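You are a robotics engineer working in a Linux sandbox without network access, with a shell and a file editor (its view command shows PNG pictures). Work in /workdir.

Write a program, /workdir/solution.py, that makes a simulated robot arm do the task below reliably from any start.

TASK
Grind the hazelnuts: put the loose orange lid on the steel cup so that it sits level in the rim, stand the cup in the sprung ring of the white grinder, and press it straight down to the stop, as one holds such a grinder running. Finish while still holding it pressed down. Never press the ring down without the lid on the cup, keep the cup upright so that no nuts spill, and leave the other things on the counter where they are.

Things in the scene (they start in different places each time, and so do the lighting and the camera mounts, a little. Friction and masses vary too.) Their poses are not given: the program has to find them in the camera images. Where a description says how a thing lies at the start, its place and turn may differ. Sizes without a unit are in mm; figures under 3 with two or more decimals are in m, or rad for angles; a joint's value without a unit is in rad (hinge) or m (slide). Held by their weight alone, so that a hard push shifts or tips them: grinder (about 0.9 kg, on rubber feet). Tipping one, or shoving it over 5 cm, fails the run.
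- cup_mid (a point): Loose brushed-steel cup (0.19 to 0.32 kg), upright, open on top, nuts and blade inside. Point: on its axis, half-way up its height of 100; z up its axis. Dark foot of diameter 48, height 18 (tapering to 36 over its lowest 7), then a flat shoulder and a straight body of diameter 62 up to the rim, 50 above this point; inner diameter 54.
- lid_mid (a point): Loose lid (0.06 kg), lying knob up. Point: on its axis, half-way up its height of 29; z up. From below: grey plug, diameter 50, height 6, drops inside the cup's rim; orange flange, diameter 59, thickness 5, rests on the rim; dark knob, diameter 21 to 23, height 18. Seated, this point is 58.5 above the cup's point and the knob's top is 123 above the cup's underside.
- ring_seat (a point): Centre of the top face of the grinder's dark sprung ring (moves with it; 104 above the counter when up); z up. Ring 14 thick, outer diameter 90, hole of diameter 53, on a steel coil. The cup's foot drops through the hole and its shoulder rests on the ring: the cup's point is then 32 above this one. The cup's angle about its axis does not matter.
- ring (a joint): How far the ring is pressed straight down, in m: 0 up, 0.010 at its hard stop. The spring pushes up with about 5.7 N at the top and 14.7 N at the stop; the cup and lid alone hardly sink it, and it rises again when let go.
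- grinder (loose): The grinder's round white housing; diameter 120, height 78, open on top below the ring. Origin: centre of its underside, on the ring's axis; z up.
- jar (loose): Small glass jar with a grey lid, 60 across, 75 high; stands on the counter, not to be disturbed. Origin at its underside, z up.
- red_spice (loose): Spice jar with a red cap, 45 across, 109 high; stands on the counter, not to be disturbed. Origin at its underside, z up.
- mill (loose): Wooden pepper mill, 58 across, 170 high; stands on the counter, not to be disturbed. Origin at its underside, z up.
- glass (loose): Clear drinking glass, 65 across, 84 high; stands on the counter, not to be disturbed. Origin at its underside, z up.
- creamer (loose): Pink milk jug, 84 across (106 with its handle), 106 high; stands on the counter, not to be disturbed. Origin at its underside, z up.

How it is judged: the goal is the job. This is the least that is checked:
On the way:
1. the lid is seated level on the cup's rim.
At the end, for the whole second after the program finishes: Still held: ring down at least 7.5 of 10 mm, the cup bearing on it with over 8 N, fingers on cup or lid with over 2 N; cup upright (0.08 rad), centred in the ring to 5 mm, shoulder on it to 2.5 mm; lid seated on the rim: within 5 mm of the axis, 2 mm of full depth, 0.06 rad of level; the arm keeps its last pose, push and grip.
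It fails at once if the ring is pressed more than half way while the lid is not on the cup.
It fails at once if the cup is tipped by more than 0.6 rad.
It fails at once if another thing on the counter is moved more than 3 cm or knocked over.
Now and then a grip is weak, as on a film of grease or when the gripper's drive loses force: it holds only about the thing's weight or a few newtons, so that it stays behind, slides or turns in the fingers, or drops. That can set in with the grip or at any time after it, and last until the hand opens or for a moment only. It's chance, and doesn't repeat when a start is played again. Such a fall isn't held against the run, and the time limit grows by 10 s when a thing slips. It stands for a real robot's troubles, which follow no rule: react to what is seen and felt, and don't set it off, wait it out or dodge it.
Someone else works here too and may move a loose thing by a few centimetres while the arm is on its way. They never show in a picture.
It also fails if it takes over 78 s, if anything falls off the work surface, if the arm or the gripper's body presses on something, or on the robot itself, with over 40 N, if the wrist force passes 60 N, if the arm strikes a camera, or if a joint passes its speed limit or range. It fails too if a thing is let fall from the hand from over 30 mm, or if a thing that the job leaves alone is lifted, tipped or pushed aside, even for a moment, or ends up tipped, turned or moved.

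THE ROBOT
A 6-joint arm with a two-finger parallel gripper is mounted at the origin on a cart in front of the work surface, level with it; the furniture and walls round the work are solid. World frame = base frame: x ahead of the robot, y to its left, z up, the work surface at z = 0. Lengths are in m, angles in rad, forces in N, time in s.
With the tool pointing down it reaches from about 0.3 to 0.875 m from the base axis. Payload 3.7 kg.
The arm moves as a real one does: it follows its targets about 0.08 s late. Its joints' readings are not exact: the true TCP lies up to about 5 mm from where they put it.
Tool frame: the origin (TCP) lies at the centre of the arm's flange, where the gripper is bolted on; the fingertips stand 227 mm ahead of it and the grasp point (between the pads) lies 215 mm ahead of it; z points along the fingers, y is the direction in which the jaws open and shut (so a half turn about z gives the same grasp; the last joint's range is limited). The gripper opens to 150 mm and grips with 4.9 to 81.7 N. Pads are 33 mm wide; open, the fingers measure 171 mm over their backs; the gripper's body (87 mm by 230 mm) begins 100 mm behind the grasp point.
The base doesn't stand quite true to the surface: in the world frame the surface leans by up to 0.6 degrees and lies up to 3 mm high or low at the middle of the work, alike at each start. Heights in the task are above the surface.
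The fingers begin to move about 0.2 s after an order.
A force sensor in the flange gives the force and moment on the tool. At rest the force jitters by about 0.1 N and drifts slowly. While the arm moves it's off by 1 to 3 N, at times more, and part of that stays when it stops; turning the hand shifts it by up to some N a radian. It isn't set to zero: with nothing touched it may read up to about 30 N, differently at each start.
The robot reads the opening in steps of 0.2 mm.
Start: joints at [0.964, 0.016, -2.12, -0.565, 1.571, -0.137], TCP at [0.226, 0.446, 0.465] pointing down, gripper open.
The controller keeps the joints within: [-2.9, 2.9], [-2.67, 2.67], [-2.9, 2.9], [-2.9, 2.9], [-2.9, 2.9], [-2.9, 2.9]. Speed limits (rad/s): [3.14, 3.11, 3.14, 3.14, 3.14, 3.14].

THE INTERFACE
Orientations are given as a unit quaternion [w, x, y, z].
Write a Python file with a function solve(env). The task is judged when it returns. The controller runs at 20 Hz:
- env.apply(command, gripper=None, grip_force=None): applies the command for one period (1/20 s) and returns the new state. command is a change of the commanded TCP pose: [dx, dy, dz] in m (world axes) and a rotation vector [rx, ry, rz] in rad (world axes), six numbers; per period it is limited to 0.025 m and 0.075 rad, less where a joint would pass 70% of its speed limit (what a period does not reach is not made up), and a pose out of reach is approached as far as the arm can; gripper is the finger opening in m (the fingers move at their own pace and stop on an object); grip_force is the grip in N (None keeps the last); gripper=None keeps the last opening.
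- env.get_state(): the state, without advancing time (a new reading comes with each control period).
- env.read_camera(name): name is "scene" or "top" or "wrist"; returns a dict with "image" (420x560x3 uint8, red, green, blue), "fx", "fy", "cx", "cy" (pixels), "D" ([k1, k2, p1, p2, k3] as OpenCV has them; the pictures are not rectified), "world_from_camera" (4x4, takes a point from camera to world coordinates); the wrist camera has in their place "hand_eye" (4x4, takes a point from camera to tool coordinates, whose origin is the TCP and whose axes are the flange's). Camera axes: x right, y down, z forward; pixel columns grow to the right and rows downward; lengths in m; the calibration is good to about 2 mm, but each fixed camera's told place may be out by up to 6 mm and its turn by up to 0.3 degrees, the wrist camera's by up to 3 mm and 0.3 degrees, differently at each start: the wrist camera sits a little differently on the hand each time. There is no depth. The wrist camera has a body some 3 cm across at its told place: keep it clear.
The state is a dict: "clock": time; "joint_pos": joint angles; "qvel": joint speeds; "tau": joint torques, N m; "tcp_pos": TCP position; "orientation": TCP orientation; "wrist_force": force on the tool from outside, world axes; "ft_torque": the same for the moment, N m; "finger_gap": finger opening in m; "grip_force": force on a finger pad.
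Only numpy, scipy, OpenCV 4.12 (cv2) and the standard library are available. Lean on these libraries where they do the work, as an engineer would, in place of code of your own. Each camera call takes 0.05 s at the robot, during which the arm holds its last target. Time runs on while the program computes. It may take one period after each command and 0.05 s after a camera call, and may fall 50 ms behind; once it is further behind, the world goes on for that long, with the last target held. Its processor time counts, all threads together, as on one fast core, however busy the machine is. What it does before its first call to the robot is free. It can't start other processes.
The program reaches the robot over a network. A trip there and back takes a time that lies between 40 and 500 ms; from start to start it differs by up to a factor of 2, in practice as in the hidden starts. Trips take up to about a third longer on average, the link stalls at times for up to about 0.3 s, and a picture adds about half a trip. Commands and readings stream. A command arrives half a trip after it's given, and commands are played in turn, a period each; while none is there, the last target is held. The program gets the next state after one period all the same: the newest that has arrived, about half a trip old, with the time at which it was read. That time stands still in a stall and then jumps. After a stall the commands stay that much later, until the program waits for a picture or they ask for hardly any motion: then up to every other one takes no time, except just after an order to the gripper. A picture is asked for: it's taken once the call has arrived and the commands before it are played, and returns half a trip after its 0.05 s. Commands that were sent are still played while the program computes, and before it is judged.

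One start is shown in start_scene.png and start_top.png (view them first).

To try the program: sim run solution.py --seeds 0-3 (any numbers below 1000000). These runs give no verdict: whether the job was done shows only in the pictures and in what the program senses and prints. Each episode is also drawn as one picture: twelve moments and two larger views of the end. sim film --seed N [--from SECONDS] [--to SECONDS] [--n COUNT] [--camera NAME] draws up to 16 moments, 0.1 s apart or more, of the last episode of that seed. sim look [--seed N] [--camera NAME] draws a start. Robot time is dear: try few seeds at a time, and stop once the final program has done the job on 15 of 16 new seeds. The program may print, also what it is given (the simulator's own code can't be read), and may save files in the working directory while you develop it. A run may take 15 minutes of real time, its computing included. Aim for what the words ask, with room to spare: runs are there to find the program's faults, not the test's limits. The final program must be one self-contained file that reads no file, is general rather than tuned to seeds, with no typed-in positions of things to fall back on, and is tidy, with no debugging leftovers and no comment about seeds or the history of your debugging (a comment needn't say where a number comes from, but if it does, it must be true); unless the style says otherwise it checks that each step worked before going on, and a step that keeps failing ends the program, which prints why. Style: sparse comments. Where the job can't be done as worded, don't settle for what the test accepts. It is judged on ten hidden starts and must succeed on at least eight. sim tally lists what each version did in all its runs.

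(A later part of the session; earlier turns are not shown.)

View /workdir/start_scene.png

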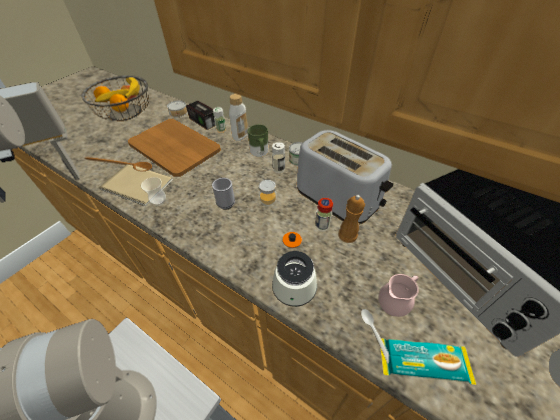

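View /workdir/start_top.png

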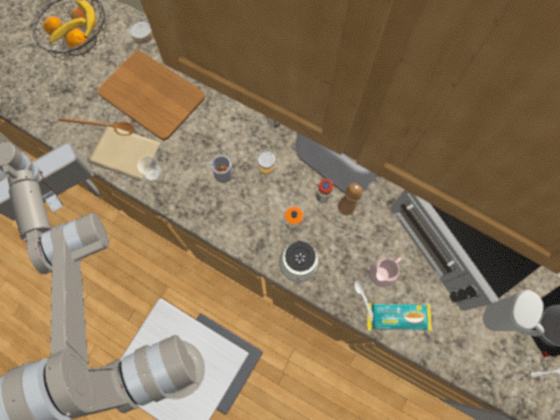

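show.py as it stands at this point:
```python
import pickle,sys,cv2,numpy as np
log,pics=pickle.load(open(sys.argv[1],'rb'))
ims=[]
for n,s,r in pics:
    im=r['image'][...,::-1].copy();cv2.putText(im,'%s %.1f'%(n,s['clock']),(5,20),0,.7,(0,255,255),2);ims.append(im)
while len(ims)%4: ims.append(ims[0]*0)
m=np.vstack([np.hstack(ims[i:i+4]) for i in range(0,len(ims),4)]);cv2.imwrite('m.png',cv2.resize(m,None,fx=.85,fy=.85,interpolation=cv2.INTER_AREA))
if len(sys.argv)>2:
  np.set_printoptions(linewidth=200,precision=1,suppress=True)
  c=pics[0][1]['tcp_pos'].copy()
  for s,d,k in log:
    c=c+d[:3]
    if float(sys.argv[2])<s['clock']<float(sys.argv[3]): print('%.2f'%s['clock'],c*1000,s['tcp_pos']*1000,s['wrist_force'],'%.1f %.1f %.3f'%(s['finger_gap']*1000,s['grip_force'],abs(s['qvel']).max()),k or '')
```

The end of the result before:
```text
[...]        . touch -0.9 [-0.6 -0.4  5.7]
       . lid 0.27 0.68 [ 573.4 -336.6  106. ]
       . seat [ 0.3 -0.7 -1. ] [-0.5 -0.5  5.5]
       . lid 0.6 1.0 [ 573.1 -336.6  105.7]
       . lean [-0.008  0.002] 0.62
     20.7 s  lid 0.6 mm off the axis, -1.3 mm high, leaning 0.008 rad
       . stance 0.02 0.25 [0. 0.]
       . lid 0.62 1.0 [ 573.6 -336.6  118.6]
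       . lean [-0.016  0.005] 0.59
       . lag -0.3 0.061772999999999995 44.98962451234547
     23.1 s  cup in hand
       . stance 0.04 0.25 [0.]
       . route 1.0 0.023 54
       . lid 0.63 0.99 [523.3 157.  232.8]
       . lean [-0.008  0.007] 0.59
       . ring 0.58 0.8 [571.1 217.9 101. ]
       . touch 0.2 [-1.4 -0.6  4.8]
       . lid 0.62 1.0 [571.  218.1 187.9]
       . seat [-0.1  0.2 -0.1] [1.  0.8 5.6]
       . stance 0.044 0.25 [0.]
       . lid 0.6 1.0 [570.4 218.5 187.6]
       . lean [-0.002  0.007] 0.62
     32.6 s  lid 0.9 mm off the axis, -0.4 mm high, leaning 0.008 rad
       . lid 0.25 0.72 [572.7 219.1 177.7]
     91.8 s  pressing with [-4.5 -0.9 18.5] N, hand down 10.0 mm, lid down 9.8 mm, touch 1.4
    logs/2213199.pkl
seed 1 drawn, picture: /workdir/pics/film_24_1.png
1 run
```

```bash
cd /workdir; python3 show.py logs/2213199.pkl 33 38.5; echo; python3 show.py logs/2213199.pkl 4 9
```

View /workdir/m.png

```text
33.02 [517.4 216.5 442.6] [517.5 216.7 443. ] [-3.4 -4.5 -1.7] 72.0 0.0 0.001 
33.07 [517.4 216.5 442.6] [517.5 216.7 443. ] [-3.5 -4.1 -1.8] 64.4 0.0 0.001 
33.11 [517.4 216.5 442.6] [517.5 216.7 443. ] [-3.4 -4.4 -1.7] 57.3 0.0 0.001 
33.17 [517.4 216.5 442.6] [517.5 216.7 443. ] [-3.4 -4.4 -1.7] 47.3 0.0 0.002 
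33.21 [517.4 216.5 442.6] [517.5 216.7 443. ] [-3.4 -4.2 -1.8] 40.0 0.0 0.002 
33.27 [517.4 216.5 442.6] [517.5 216.7 443. ] [-3.4 -4.5 -2. ] 29.6 0.0 0.002 
33.31 [517.4 216.5 442.6] [517.5 216.7 443. ] [-3.4 -4.5 -1.8] 22.3 0.0 0.002 
33.37 [517.4 216.5 442.6] [517.5 216.7 443. ] [-3.5 -4.4 -1.7] 11.9 0.0 0.003 
33.42 [517.4 216.5 442.6] [517.5 216.7 443. ] [-3.5 -4.4 -1.8] 4.4 0.0 0.002 
33.47 [517.4 216.5 442.6] [517.5 216.7 443. ] [-3.5 -4.3 -1.7] 1.6 0.0 0.002 
33.52 [517.7 216.5 442.4] [517.5 216.7 443. ] [-3.4 -4.3 -1.9] 0.5 0.0 0.001 
33.57 [519.  216.6 441.2] [517.5 216.7 443. ] [-3.7 -4.3 -1.6] 0.5 0.0 0.001 
33.62 [521.3 216.7 439.1] [517.5 216.7 443. ] [-3.5 -4.4 -1.8] 0.5 0.0 0.001 
33.67 [524.  216.8 436.7] [517.6 216.7 443. ] [-3.5 -4.3 -1.9] 0.5 0.0 0.005 
33.72 [525.9 216.9 435. ] [517.8 216.7 442.7] [-3.4 -4.2 -1.4] 0.5 0.0 0.032 
33.77 [526.8 216.9 434.3] [518.6 216.8 442. ] [-3.1 -4.3 -1.9] 0.5 0.0 0.092 
33.82 [526.9 216.9 434.1] [520.4 216.9 440.8] [-3.7 -4.1 -1.9] 0.5 0.0 0.160 
33.87 [526.9 216.9 434.1] [522.9 217.  438.6] [-3.3 -4.3 -2.3] 0.5 0.0 0.188 
33.92 [526.9 216.9 434.1] [525.3 217.1 436.1] [-3.6 -4.7 -1.8] 0.5 0.0 0.156 
33.97 [526.9 216.9 434.1] [526.9 217.1 434.1] [-2.3 -5.1 -2.8] 0.5 0.0 0.087 
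34.02 [526.9 216.9 434.1] [527.5 217.1 433.2] [-2.5 -5.  -2.7] 0.5 0.0 0.020 
34.07 [526.9 216.9 434.1] [527.5 217.1 433.3] [-2.5 -5.1 -1.7] 0.5 0.0 0.015 
34.12 [526.9 216.9 434.1] [527.5 217.1 433.3] [-2.8 -4.6 -1.9] 0.5 0.0 0.002 
34.17 [526.9 216.9 434.1] [527.5 217.1 433.5] [-2.6 -4.8 -2.2] 0.5 0.0 0.005 
34.22 [526.9 216.9 433.4] [527.4 217.1 433.7] [-3.  -4.9 -2. ] 0.5 0.0 0.008 
34.27 [526.9 216.9 432.7] [527.3 217.  433.9] [-3.  -4.7 -2. ] 0.5 0.0 0.008 
34.32 [526.9 216.9 432. ] [527.3 217.  434.2] [-3.  -5.1 -2. ] 0.5 0.0 0.005 
34.37 [526.9 216.9 431.3] [527.3 217.  434.4] [-3.2 -5.2 -1.8] 0.5 0.0 0.022 
34.42 [526.9 216.9 431. ] [527.3 217.  434.7] [-3.5 -4.5 -2.2] 0.5 0.0 0.039 
34.47 [526.9 216.9 431. ] [527.2 217.  435. ] [-3.4 -5.1 -1.5] 0.5 0.0 0.050 
34.52 [526.9 216.9 431. ] [527.1 217.  434.6] [-2.9 -4.8 -1.5] 0.5 0.0 0.045 
34.57 [526.9 216.9 431. ] [527.1 217.  433.7] [-3.4 -4.5 -1.3] 0.5 0.0 0.033 
34.62 [526.9 216.9 430.4] [527.1 217.  432.7] [-3.2 -4.4 -1.3] 0.5 0.0 0.023 
34.67 [526.9 216.9 429.7] [527.1 217.  432.1] [-3.4 -4.6 -1.9] 0.5 0.0 0.012 
34.72 [526.9 216.9 429. ] [527.1 217.  431.8] [-3.2 -4.6 -2.1] 0.5 0.0 0.003 
34.77 [526.9 216.9 428.5] [527.1 217.  431.8] [-3.2 -4.6 -2. ] 0.5 0.0 0.018 
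34.81 [526.9 216.9 428.5] [527.1 217.  431.7] [-2.9 -4.4 -1.7] 0.5 0.0 0.037 
34.87 [526.9 216.9 428.4] [527.1 217.  431.2] [-3.2 -4.5 -0.5] 0.5 1.1 0.053 
34.91 [526.9 216.9 427.9] [527.1 217.  430.7] [-3.6 -4.7  0.9] 0.5 1.3 0.049 
34.97 [526.9 216.9 427.5] [527.2 217.  430. ] [-3.9 -5.1  1.7] 0.5 1.7 0.022 
35.02 [526.9 216.9 426.8] [527.2 217.  429.6] [-3.6 -5.   2. ] 0.5 1.8 0.011 
35.07 [526.9 216.9 426.3] [527.2 217.  429.5] [-3.6 -4.8  2.4] 0.5 1.9 0.019 
35.12 [526.9 216.9 426.2] [527.2 217.  429.3] [-4.1 -4.9  2.7] 0.5 2.0 0.027 
35.17 [526.9 216.9 426. ] [527.2 217.  428.9] [-4.2 -4.6  3.2] 0.5 2.2 0.033 
35.22 [526.9 216.9 425.6] [527.2 217.  428.3] [-4.2 -4.8  3.5] 0.5 2.4 0.037 
35.27 [526.9 216.9 425. ] [527.2 217.  427.7] [-3.9 -4.8  3.5] 0.5 2.7 0.024 
35.32 [526.9 216.9 424.4] [527.2 217.  427.3] [-3.6 -4.7  3.8] 0.5 2.8 0.016 
35.37 [526.9 216.9 424. ] [527.2 217.  427.1] [-4.2 -4.8  4.2] 0.5 2.9 0.019 
35.42 [526.9 216.9 423.8] [527.2 217.  426.9] [-4.7 -4.9  4.5] 0.5 3.0 0.029 
35.47 [526.9 216.9 423.7] [527.2 217.  426.6] [-5.2 -5.1  5. ] 0.5 3.2 0.035 
35.52 [526.9 216.9 423.3] [527.2 217.  426.1] [-4.8 -5.3  5.1] 0.5 3.4 0.034 
35.57 [526.9 216.9 422.8] [527.2 217.  425.6] [-5.2 -5.   5.2] 0.5 3.6 0.025 
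35.62 [526.9 216.9 422.3] [527.2 217.  425.3] [-5.  -5.1  5.4] 0.5 3.7 0.016 
35.67 [526.9 216.9 422. ] [527.2 217.  425.1] [-5.  -5.   5.9] 0.5 3.8 0.020 
35.72 [526.9 216.9 421.9] [527.2 217.  425. ] [-5.7 -5.1  6.3] 0.5 3.9 0.026 
35.77 [526.9 216.9 421.7] [527.2 217.  424.7] [-5.4 -5.1  6.5] 0.5 4.0 0.035 
35.81 [526.9 216.9 421.5] [527.2 217.  424.3] [-5.4 -5.1  6.8] 0.5 4.1 0.029 
35.87 [526.9 216.9 421.1] [527.2 217.  423.9] [-5.7 -4.8  7. ] 0.5 4.3 0.020 
35.91 [526.9 216.9 420.7] [527.2 217.  423.7] [-5.7 -5.2  7.2] 0.5 4.4 0.014 
35.97 [526.9 216.9 420.5] [527.2 217.  423.5] [-5.9 -5.3  7.4] 0.5 4.5 0.014 
36.02 [526.9 216.9 420.3] [527.2 217.  423.4] [-5.6 -5.1  7.5] 0.5 4.5 0.021 
36.07 [526.9 216.9 420.2] [527.2 217.  423.2] [-5.8 -5.1  7.7] 0.5 4.6 0.025 
36.12 [526.9 216.9 420.1] [527.2 217.  422.9] [-6.3 -5.3  7.8] 0.5 4.7 0.021 
36.17 [526.9 216.9 419.8] [527.3 217.  422.6] [-6.2 -5.2  7.7] 0.5 4.9 0.014 
36.22 [526.9 216.9 419.4] [527.3 217.  422.4] [-6.2 -5.1  8. ] 0.5 4.9 0.010 
36.27 [526.9 216.9 419.2] [527.3 217.  422.3] [-6.3 -5.2  8.3] 0.5 5.0 0.011 
36.32 [526.9 216.9 419.2] [527.3 217.  422.2] [-6.5 -5.4  8.2] 0.5 5.0 0.015 
36.37 [526.9 216.9 419.1] [527.3 217.  422.1] [-6.4 -5.4  8.6] 0.5 5.1 0.021 
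36.42 [526.9 216.9 419. ] [527.3 217.  421.9] [-6.  -5.6  8.5] 0.5 5.2 0.016 
36.47 [526.9 216.9 418.7] [527.3 217.  421.6] [-6.5 -5.5  8.9] 0.5 5.3 0.012 
36.52 [526.9 216.9 418.5] [527.3 217.  421.5] [-6.1 -5.5  8.3] 0.5 5.3 0.005 
36.57 [526.9 216.9 418.3] [527.3 217.  421.4] [-6.1 -5.5  8.7] 0.5 5.4 0.008 
36.62 [526.9 216.9 418.3] [527.3 217.  421.3] [-6.4 -5.6  8.8] 0.5 5.4 0.010 
36.67 [526.9 216.9 418.2] [527.3 217.  421.2] [-6.4 -5.6  9.1] 0.5 5.5 0.014 
36.72 [526.9 216.9 418.1] [527.3 217.  421. ] [-6.5 -5.8  9. ] 0.5 5.5 0.014 
36.77 [526.9 216.9 417.9] [527.3 217.  420.8] [-6.  -5.7  9.3] 0.5 5.6 0.009 
36.82 [526.9 216.9 417.7] [527.3 217.  420.7] [-6.3 -5.7  9.5] 0.5 5.9 0.010 
36.87 [526.9 216.9 417.6] [527.3 217.  420.7] [-5.7 -5.7  9.4] 0.5 5.6 0.007 
36.92 [526.9 216.9 417.6] [527.3 217.  420.7] [-6.4 -6.   9.6] 0.5 5.8 0.010 
36.97 [526.9 216.9 417.6] [527.3 217.  420.7] [-6.4 -5.6 10.8] 0.5 6.2 0.014 
37.02 [526.9 216.9 417.6] [527.3 217.  420.6] [-6.7 -6.1 11.4] 0.5 6.6 0.015 
37.07 [526.9 216.9 417.6] [527.4 217.  420.6] [-6.2 -5.6 11.4] 0.5 6.5 0.008 
37.12 [526.9 216.9 417.6] [527.4 217.  420.6] [-6.6 -5.8 11.4] 0.5 6.6 0.004 
37.17 [526.9 216.9 417.6] [527.4 217.  420.6] [-6.4 -5.8 11.4] 0.5 6.6 0.002 
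37.22 [526.9 216.9 417.6] [527.4 217.  420.6] [-6.3 -5.9 11.1] 0.5 6.5 0.002 
37.27 [526.9 216.9 417.6] [527.4 217.  420.6] [-6.7 -5.6 11.2] 0.5 6.5 0.002 
37.32 [526.9 216.9 417.6] [527.4 217.  420.6] [-6.6 -5.7 11.2] 0.5 6.5 0.001 
37.37 [526.9 216.9 417.6] [527.4 217.  420.6] [-6.4 -5.6 11.3] 0.5 6.5 0.002 
37.42 [526.9 216.9 417.6] [527.4 217.  420.6] [-6.4 -5.8 11.1] 0.5 6.5 0.001 
37.47 [526.9 216.9 417.6] [527.4 217.  420.6] [-6.6 -5.9 11.2] 0.5 6.5 0.002 
37.52 [526.9 216.9 417.6] [527.4 217.  420.6] [-6.6 -5.9 11.1] 0.5 6.5 0.002 
37.57 [526.9 216.9 417.6] [527.4 217.  420.6] [-6.4 -5.9 11. ] 0.5 6.5 0.002 
37.62 [526.9 216.9 417.6] [527.4 217.  420.6] [-6.3 -5.8 11.1] 0.5 6.5 0.001 
37.67 [526.9 216.9 417.6] [527.4 217.  420.6] [-6.4 -5.9 11.1] 0.5 6.5 0.002 
37.72 [526.9 216.9 417.6] [527.4 217.  420.6] [-6.3 -5.6 10.9] 0.5 6.5 0.002 
37.76 [526.9 216.9 417.6] [527.4 217.  420.6] [-6.1 -6.  11. ] 0.5 6.5 0.002 
37.82 [526.9 216.9 417.6] [527.4 217.  420.6] [-6.5 -5.8 10.9] 0.5 6.5 0.002 
37.87 [526.9 216.9 417.6] [527.4 217.  420.6] [-6.6 -5.9 10.9] 0.5 6.5 0.001 
37.92 [526.9 216.9 417.6] [527.4 217.  420.6] [-6.5 -5.9 11.2] 0.5 6.5 0.001 
37.97 [526.9 216.9 417.6] [527.4 217.  420.6] [-6.5 -5.8 11. ] 0.5 6.5 0.002 
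38.02 [526.9 216.9 417.6] [527.4 217.  420.6] [-6.3 -5.9 11.1] 0.5 6.5 0.002 
38.07 [526.9 216.9 417.6] [527.4 217.  420.6] [-6.3 -5.9 11.1] 0.5 6.5 0.001 
38.11 [526.9 216.9 417.6] [527.4 217.  420.6] [-6.4 -5.8 11.1] 0.5 6.5 0.002 
38.17 [526.9 216.9 417.6] [527.4 217.  420.6] [-6.2 -5.7 11.1] 0.5 6.5 0.001 
38.22 [526.9 216.9 417.6] [527.4 217.  420.6] [-6.6 -5.8 11.1] 0.5 6.5 0.002 
38.27 [526.9 216.9 417.6] [527.4 217.  420.6] [-6.6 -6.  11.1] 0.5 6.5 0.001 
38.31 [526.9 216.9 417.6] [527.4 217.  420.6] [-6.2 -6.1 11.2] 0.5 6.5 0.002 
38.37 [526.9 216.9 417.6] [527.4 217.  420.6] [-6.6 -5.9 11.1] 0.5 6.5 0.001 
38.42 [526.9 216.9 417.6] [527.4 217.  420.6] [-6.4 -5.8 11.1] 0.5 6.5 0.001 
38.47 [526.9 216.9 417.6] [527.4 217.  420.6] [-6.6 -5.9 11.1] 0.5 6.5 0.002 

4.04 [541.1  51.9 281.9] [539.7  52.  346.6] [-2.5 -3.9 -0.4] 37.0 0.0 0.491 
4.09 [541.1  51.9 272.4] [541.1  52.1 335.4] [-2.  -4.7 -1.1] 37.0 0.0 0.729 
4.13 [541.1  51.9 266.2] [541.8  52.2 323.6] [-2.  -4.7 -0.7] 37.0 0.0 0.870 
4.19 [541.1  51.9 263. ] [542.   52.2 304.6] [-2.7 -5.6 -2.5] 37.0 0.0 0.921 
4.24 [541.1  51.9 261.8] [541.9  52.2 288.8] [-2.3 -4.7 -3.5] 37.0 0.0 0.820 
4.29 [541.1  51.9 261.5] [541.7  52.2 275.8] [-2.5 -4.2 -3.6] 37.0 0.0 0.629 
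4.34 [541.1  51.9 261.5] [541.5  52.2 266.6] [-2.9 -4.7 -4. ] 37.0 0.0 0.410 
4.39 [541.1  51.9 261.5] [541.3  52.2 261.4] [-3.  -4.8 -3.6] 37.0 0.0 0.205 
4.43 [541.1  51.9 261.5] [541.2  52.2 259.8] [-2.8 -5.1 -3.5] 37.0 0.0 0.113 
4.49 [541.1  51.9 261.5] [541.2  52.2 260.3] [-2.2 -4.9 -2.1] 37.0 0.0 0.050 
4.54 [541.1  51.9 261.5] [541.3  52.2 261.2] [-2.6 -4.9 -2.6] 37.0 0.0 0.027 
4.59 [541.1  51.9 261.5] [541.3  52.2 262.1] [-2.7 -4.8 -2.4] 37.0 0.0 0.026 
4.64 [541.1  51.9 261.5] [541.3  52.2 262.6] [-2.6 -5.  -1.9] 37.0 0.0 0.015 
4.69 [541.1  51.9 261.5] [541.3  52.2 262.9] [-2.9 -4.9 -2.3] 37.0 0.0 0.006 
4.74 [541.1  51.9 261.5] [541.3  52.2 262.9] [-2.7 -4.9 -2.5] 37.0 0.0 0.002 
5.05 [541.1  51.9 261.3] [541.3  52.2 263. ] [-2.9 -4.8 -2.3] 37.0 0.0 0.001 
5.10 [541.1  51.8 260.1] [541.3  52.2 263. ] [-2.8 -4.5 -2.5] 37.0 0.0 0.005 
5.15 [541.1  51.8 257.6] [541.3  52.2 262.8] [-2.7 -4.7 -1.8] 37.0 0.0 0.006 
5.20 [541.1  51.7 253.8] [541.3  52.2 262.6] [-2.7 -4.5 -2.1] 37.0 0.0 0.010 
5.25 [541.1  51.6 249. ] [541.3  52.2 262.4] [-2.8 -4.4 -2. ] 37.0 0.0 0.035 
5.30 [541.   51.5 244.3] [541.2  52.2 261.7] [-2.8 -4.7 -1.3] 37.0 0.0 0.093 
5.35 [541.   51.4 240.5] [541.2  52.2 259.9] [-2.7 -5.2 -1.1] 37.0 0.0 0.165 
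5.40 [541.   51.4 238.1] [541.2  52.2 256.8] [-2.5 -5.3 -0.9] 37.0 0.0 0.246 
5.45 [541.   51.4 237. ] [541.2  52.2 252.3] [-2.6 -5.2 -1.6] 37.0 0.0 0.299 
5.50 [541.   51.3 236.7] [541.2  52.1 246.9] [-2.6 -5.2 -2.1] 37.0 0.0 0.307 
5.55 [541.   51.3 236.7] [541.   52.  241.8] [-1.9 -4.7 -2.5] 37.0 0.0 0.256 
5.60 [541.   51.3 236.7] [540.9  51.9 238. ] [-3.5 -4.1 -3.1] 37.0 0.0 0.170 
5.65 [541.   51.3 236.7] [540.9  51.8 235.9] [-3.  -4.7 -3.3] 37.0 0.0 0.072 
5.69 [541.   51.3 236.7] [540.9  51.7 235.4] [-3.1 -4.8 -2.5] 37.0 0.0 0.029 
5.75 [541.   51.3 236.7] [541.   51.7 235.7] [-2.8 -4.4 -2. ] 37.0 0.0 0.011 
5.80 [541.   51.3 236.7] [541.   51.6 236.1] [-2.7 -5.  -1.9] 37.0 0.0 0.013 
5.85 [541.   51.3 236.7] [541.1  51.6 236.4] [-2.9 -4.9 -2.1] 37.0 0.0 0.014 
5.90 [541.   51.3 236.7] [541.1  51.6 236.8] [-3.1 -4.6 -2. ] 37.0 0.0 0.011 
5.95 [541.   51.3 236.7] [541.1  51.6 237. ] [-3.3 -4.5 -2.3] 37.0 0.0 0.005 
6.00 [541.   51.3 236. ] [541.1  51.6 237.2] [-3.7 -4.9 -2. ] 37.0 0.0 0.004 
6.05 [541.   51.3 235.3] [541.1  51.5 237.2] [-3.1 -4.5 -2.1] 37.0 0.0 0.003 
6.10 [541.   51.3 234.6] [541.1  51.5 237.3] [-3.3 -4.6 -1.9] 37.0 0.0 0.002 
6.14 [541.   51.3 233.9] [541.1  51.5 237.3] [-3.4 -4.7 -2.3] 37.0 0.0 0.007 
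6.20 [541.   51.3 233.2] [541.1  51.5 237.5] [-3.5 -4.3 -1.8] 37.0 0.0 0.036 
6.25 [541.   51.3 233. ] [541.2  51.5 237.3] [-3.4 -4.3 -1.6] 37.0 0.0 0.040 
6.30 [541.   51.3 232.9] [541.2  51.5 236.7] [-3.4 -4.5 -2.3] 37.0 0.0 0.049 
6.35 [541.   51.3 232.2] [541.2  51.5 235.7] [-3.5 -4.8 -2.6] 37.0 0.0 0.055 
6.40 [541.   51.3 231.5] [541.2  51.5 234.7] [-3.4 -4.4 -1.8] 37.0 0.0 0.047 
6.45 [541.   51.3 230.8] [541.2  51.5 234.2] [-5.1 -4.5  3.4] 37.0 2.9 0.038 
6.50 [541.   51.3 231.1] [541.2  51.5 234.2] [-4.4 -4.7  3.8] 37.0 3.0 0.024 
6.54 [541.   51.3 231.9] [541.3  51.5 234.1] [-5.1 -4.4  5.8] 37.0 4.0 0.039 
6.60 [541.   51.3 232.9] [541.4  51.5 233.9] [-5.8 -4.3  9.7] 37.0 6.0 0.053 
6.65 [541.   51.3 233.7] [541.5  51.5 233.8] [-6.7 -4.3 13. ] 37.0 7.6 0.032 
6.70 [541.   51.3 233.9] [541.5  51.5 233.8] [-6.6 -4.5 12.3] 37.0 7.0 0.001 
6.75 [541.   51.3 233.9] [541.5  51.5 233.8] [-5.3 -4.2  8.1] 37.0 5.0 0.032 {'gripper': 0.0, 'grip_force': 25}
6.80 [541.   51.3 233.9] [541.6  51.5 234.1] [-1.  -4.2  1.9] 37.0 2.1 0.063 
6.85 [541.   51.3 233.9] [541.7  51.5 234.3] [-1.8 -4.  -1. ] 37.0 0.5 0.061 
6.90 [541.   51.3 233.9] [541.6  51.5 234.5] [-2.  -4.2 -1.7] 37.0 0.3 0.032 
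6.94 [541.   51.3 233.9] [541.5  51.5 234.5] [-1.5 -4.  -1.2] 37.0 0.4 0.011 
7.00 [541.   51.3 233.9] [541.4  51.5 234.4] [-1.3 -4.2 -0.5] 37.0 0.7 0.006 
7.05 [541.   51.3 233.9] [541.4  51.5 234.4] [-1.1 -5.  -0.5] 36.8 0.9 0.006 
7.09 [541.   51.3 233.9] [541.3  51.5 234.4] [-1.8 -5.2  0.4] 33.1 1.2 0.004 
7.15 [541.   51.3 233.9] [541.3  51.5 234.4] [-1.9 -4.9  0.4] 24.8 1.1 0.005 
7.20 [541.   51.3 233.9] [541.3  51.5 234.5] [-1.5 -4.8 -0.2] 20.2 26.0 0.005 
7.25 [541.   51.3 233.9] [541.2  51.5 234.5] [-1.8 -4.4 -0.2] 20.5 15.1 0.003 
7.30 [541.   51.3 233.9] [541.2  51.5 234.5] [-1.9 -4.6 -0.3] 20.9 3.9 0.004 
7.35 [541.   51.3 233.9] [541.2  51.5 234.5] [-2.1 -5.   0. ] 20.9 2.8 0.002 
7.40 [541.   51.3 233.9] [541.2  51.5 234.5] [-1.8 -5.   0. ] 20.9 2.6 0.002 
7.45 [541.   51.3 234.1] [541.2  51.5 234.5] [-1.9 -5.1 -0. ] 20.9 2.5 0.005 
7.50 [541.   51.3 234.8] [541.1  51.5 234.5] [-2.  -5.   0.1] 20.9 2.5 0.001 
7.55 [541.   51.3 236.3] [541.1  51.5 234.5] [-2.  -5.2 -0. ] 20.9 2.5 0.003 
7.60 [541.   51.3 238.6] [541.1  51.5 234.5] [-1.9 -5.  -0.1] 20.9 2.5 0.004 
7.65 [541.   51.3 241.3] [541.1  51.5 234.5] [-1.9 -5.2 -0.7] 20.9 2.3 0.022 
7.70 [541.   51.3 243.6] [541.1  51.5 234.7] [-1.9 -4.9 -2.2] 20.9 2.1 0.063 
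7.75 [541.   51.3 245.1] [541.   51.5 235.5] [-2.  -5.4 -2.1] 20.9 2.4 0.093 
7.80 [541.   51.3 245.8] [540.9  51.5 237.3] [-2.5 -4.9 -2.1] 20.9 2.5 0.140 
7.85 [541.   51.3 245.9] [540.9  51.5 239.9] [-2.9 -4.1 -2.8] 20.7 2.5 0.171 
7.90 [541.   51.3 245.9] [541.   51.5 242.9] [-2.6 -4.8 -2.5] 20.7 2.5 0.157 
7.95 [541.   51.3 245.9] [541.1  51.5 245.4] [-1.8 -5.1 -1.7] 20.5 2.5 0.109 
8.00 [541.   51.3 245.9] [541.1  51.5 247. ] [-2.4 -5.  -1.3] 19.6 2.0 0.053 
8.05 [541.   51.3 245.9] [541.2  51.5 247.9] [-4.7 -4.7  8.4] 14.3 5.3 0.018 
8.10 [541.   51.3 245.9] [541.2  51.5 248. ] [-3.3 -4.8  1.9] 15.6 2.1 0.002 
8.15 [541.   51.3 245.9] [541.2  51.5 247.9] [-3.5 -4.6  2.8] 15.4 2.6 0.002 
8.46 [541.   51.3 245.9] [541.2  51.5 247. ] [-3.8 -5.3  1.4] 17.9 2.3 0.008 
8.51 [541.   51.3 245.9] [541.2  51.5 246.8] [-3.4 -5.3  1. ] 18.6 2.3 0.006 
8.56 [541.   51.3 245.9] [541.1  51.5 246.6] [-3.4 -5.4  0.9] 18.8 2.4 0.006 
8.61 [541.   51.3 245.9] [541.1  51.5 246.5] [-3.2 -4.8 -0.2] 18.9 2.1 0.006 
8.66 [541.   51.3 245.9] [541.1  51.5 246.3] [-3.4 -4.9 -0.8] 18.9 2.2 0.005 
8.71 [541.   51.3 245.9] [541.1  51.5 246.2] [-3.5 -5.2 -0.4] 19.1 2.6 0.004 {'gripper': 0.037, 'grip_force': None}
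8.76 [541.   51.3 245.9] [541.1  51.5 246.2] [-3.4 -4.7 -0.1] 19.1 2.4 0.002 
8.81 [541.   51.3 245.9] [541.1  51.5 246.2] [-3.3 -4.6 -0.2] 19.1 2.5 0.002 
8.86 [541.   51.3 245.9] [541.1  51.5 246.2] [-3.5 -4.8 -0.4] 19.1 2.5 0.000 
8.91 [541.   51.3 245.9] [541.1  51.5 246.2] [-3.4 -4.8 -0.4] 19.1 2.5 0.002 
8.96 [541.   51.3 245.9] [541.1  51.5 246.2] [-3.5 -4.7 -0.3] 19.1 2.5 0.001
```

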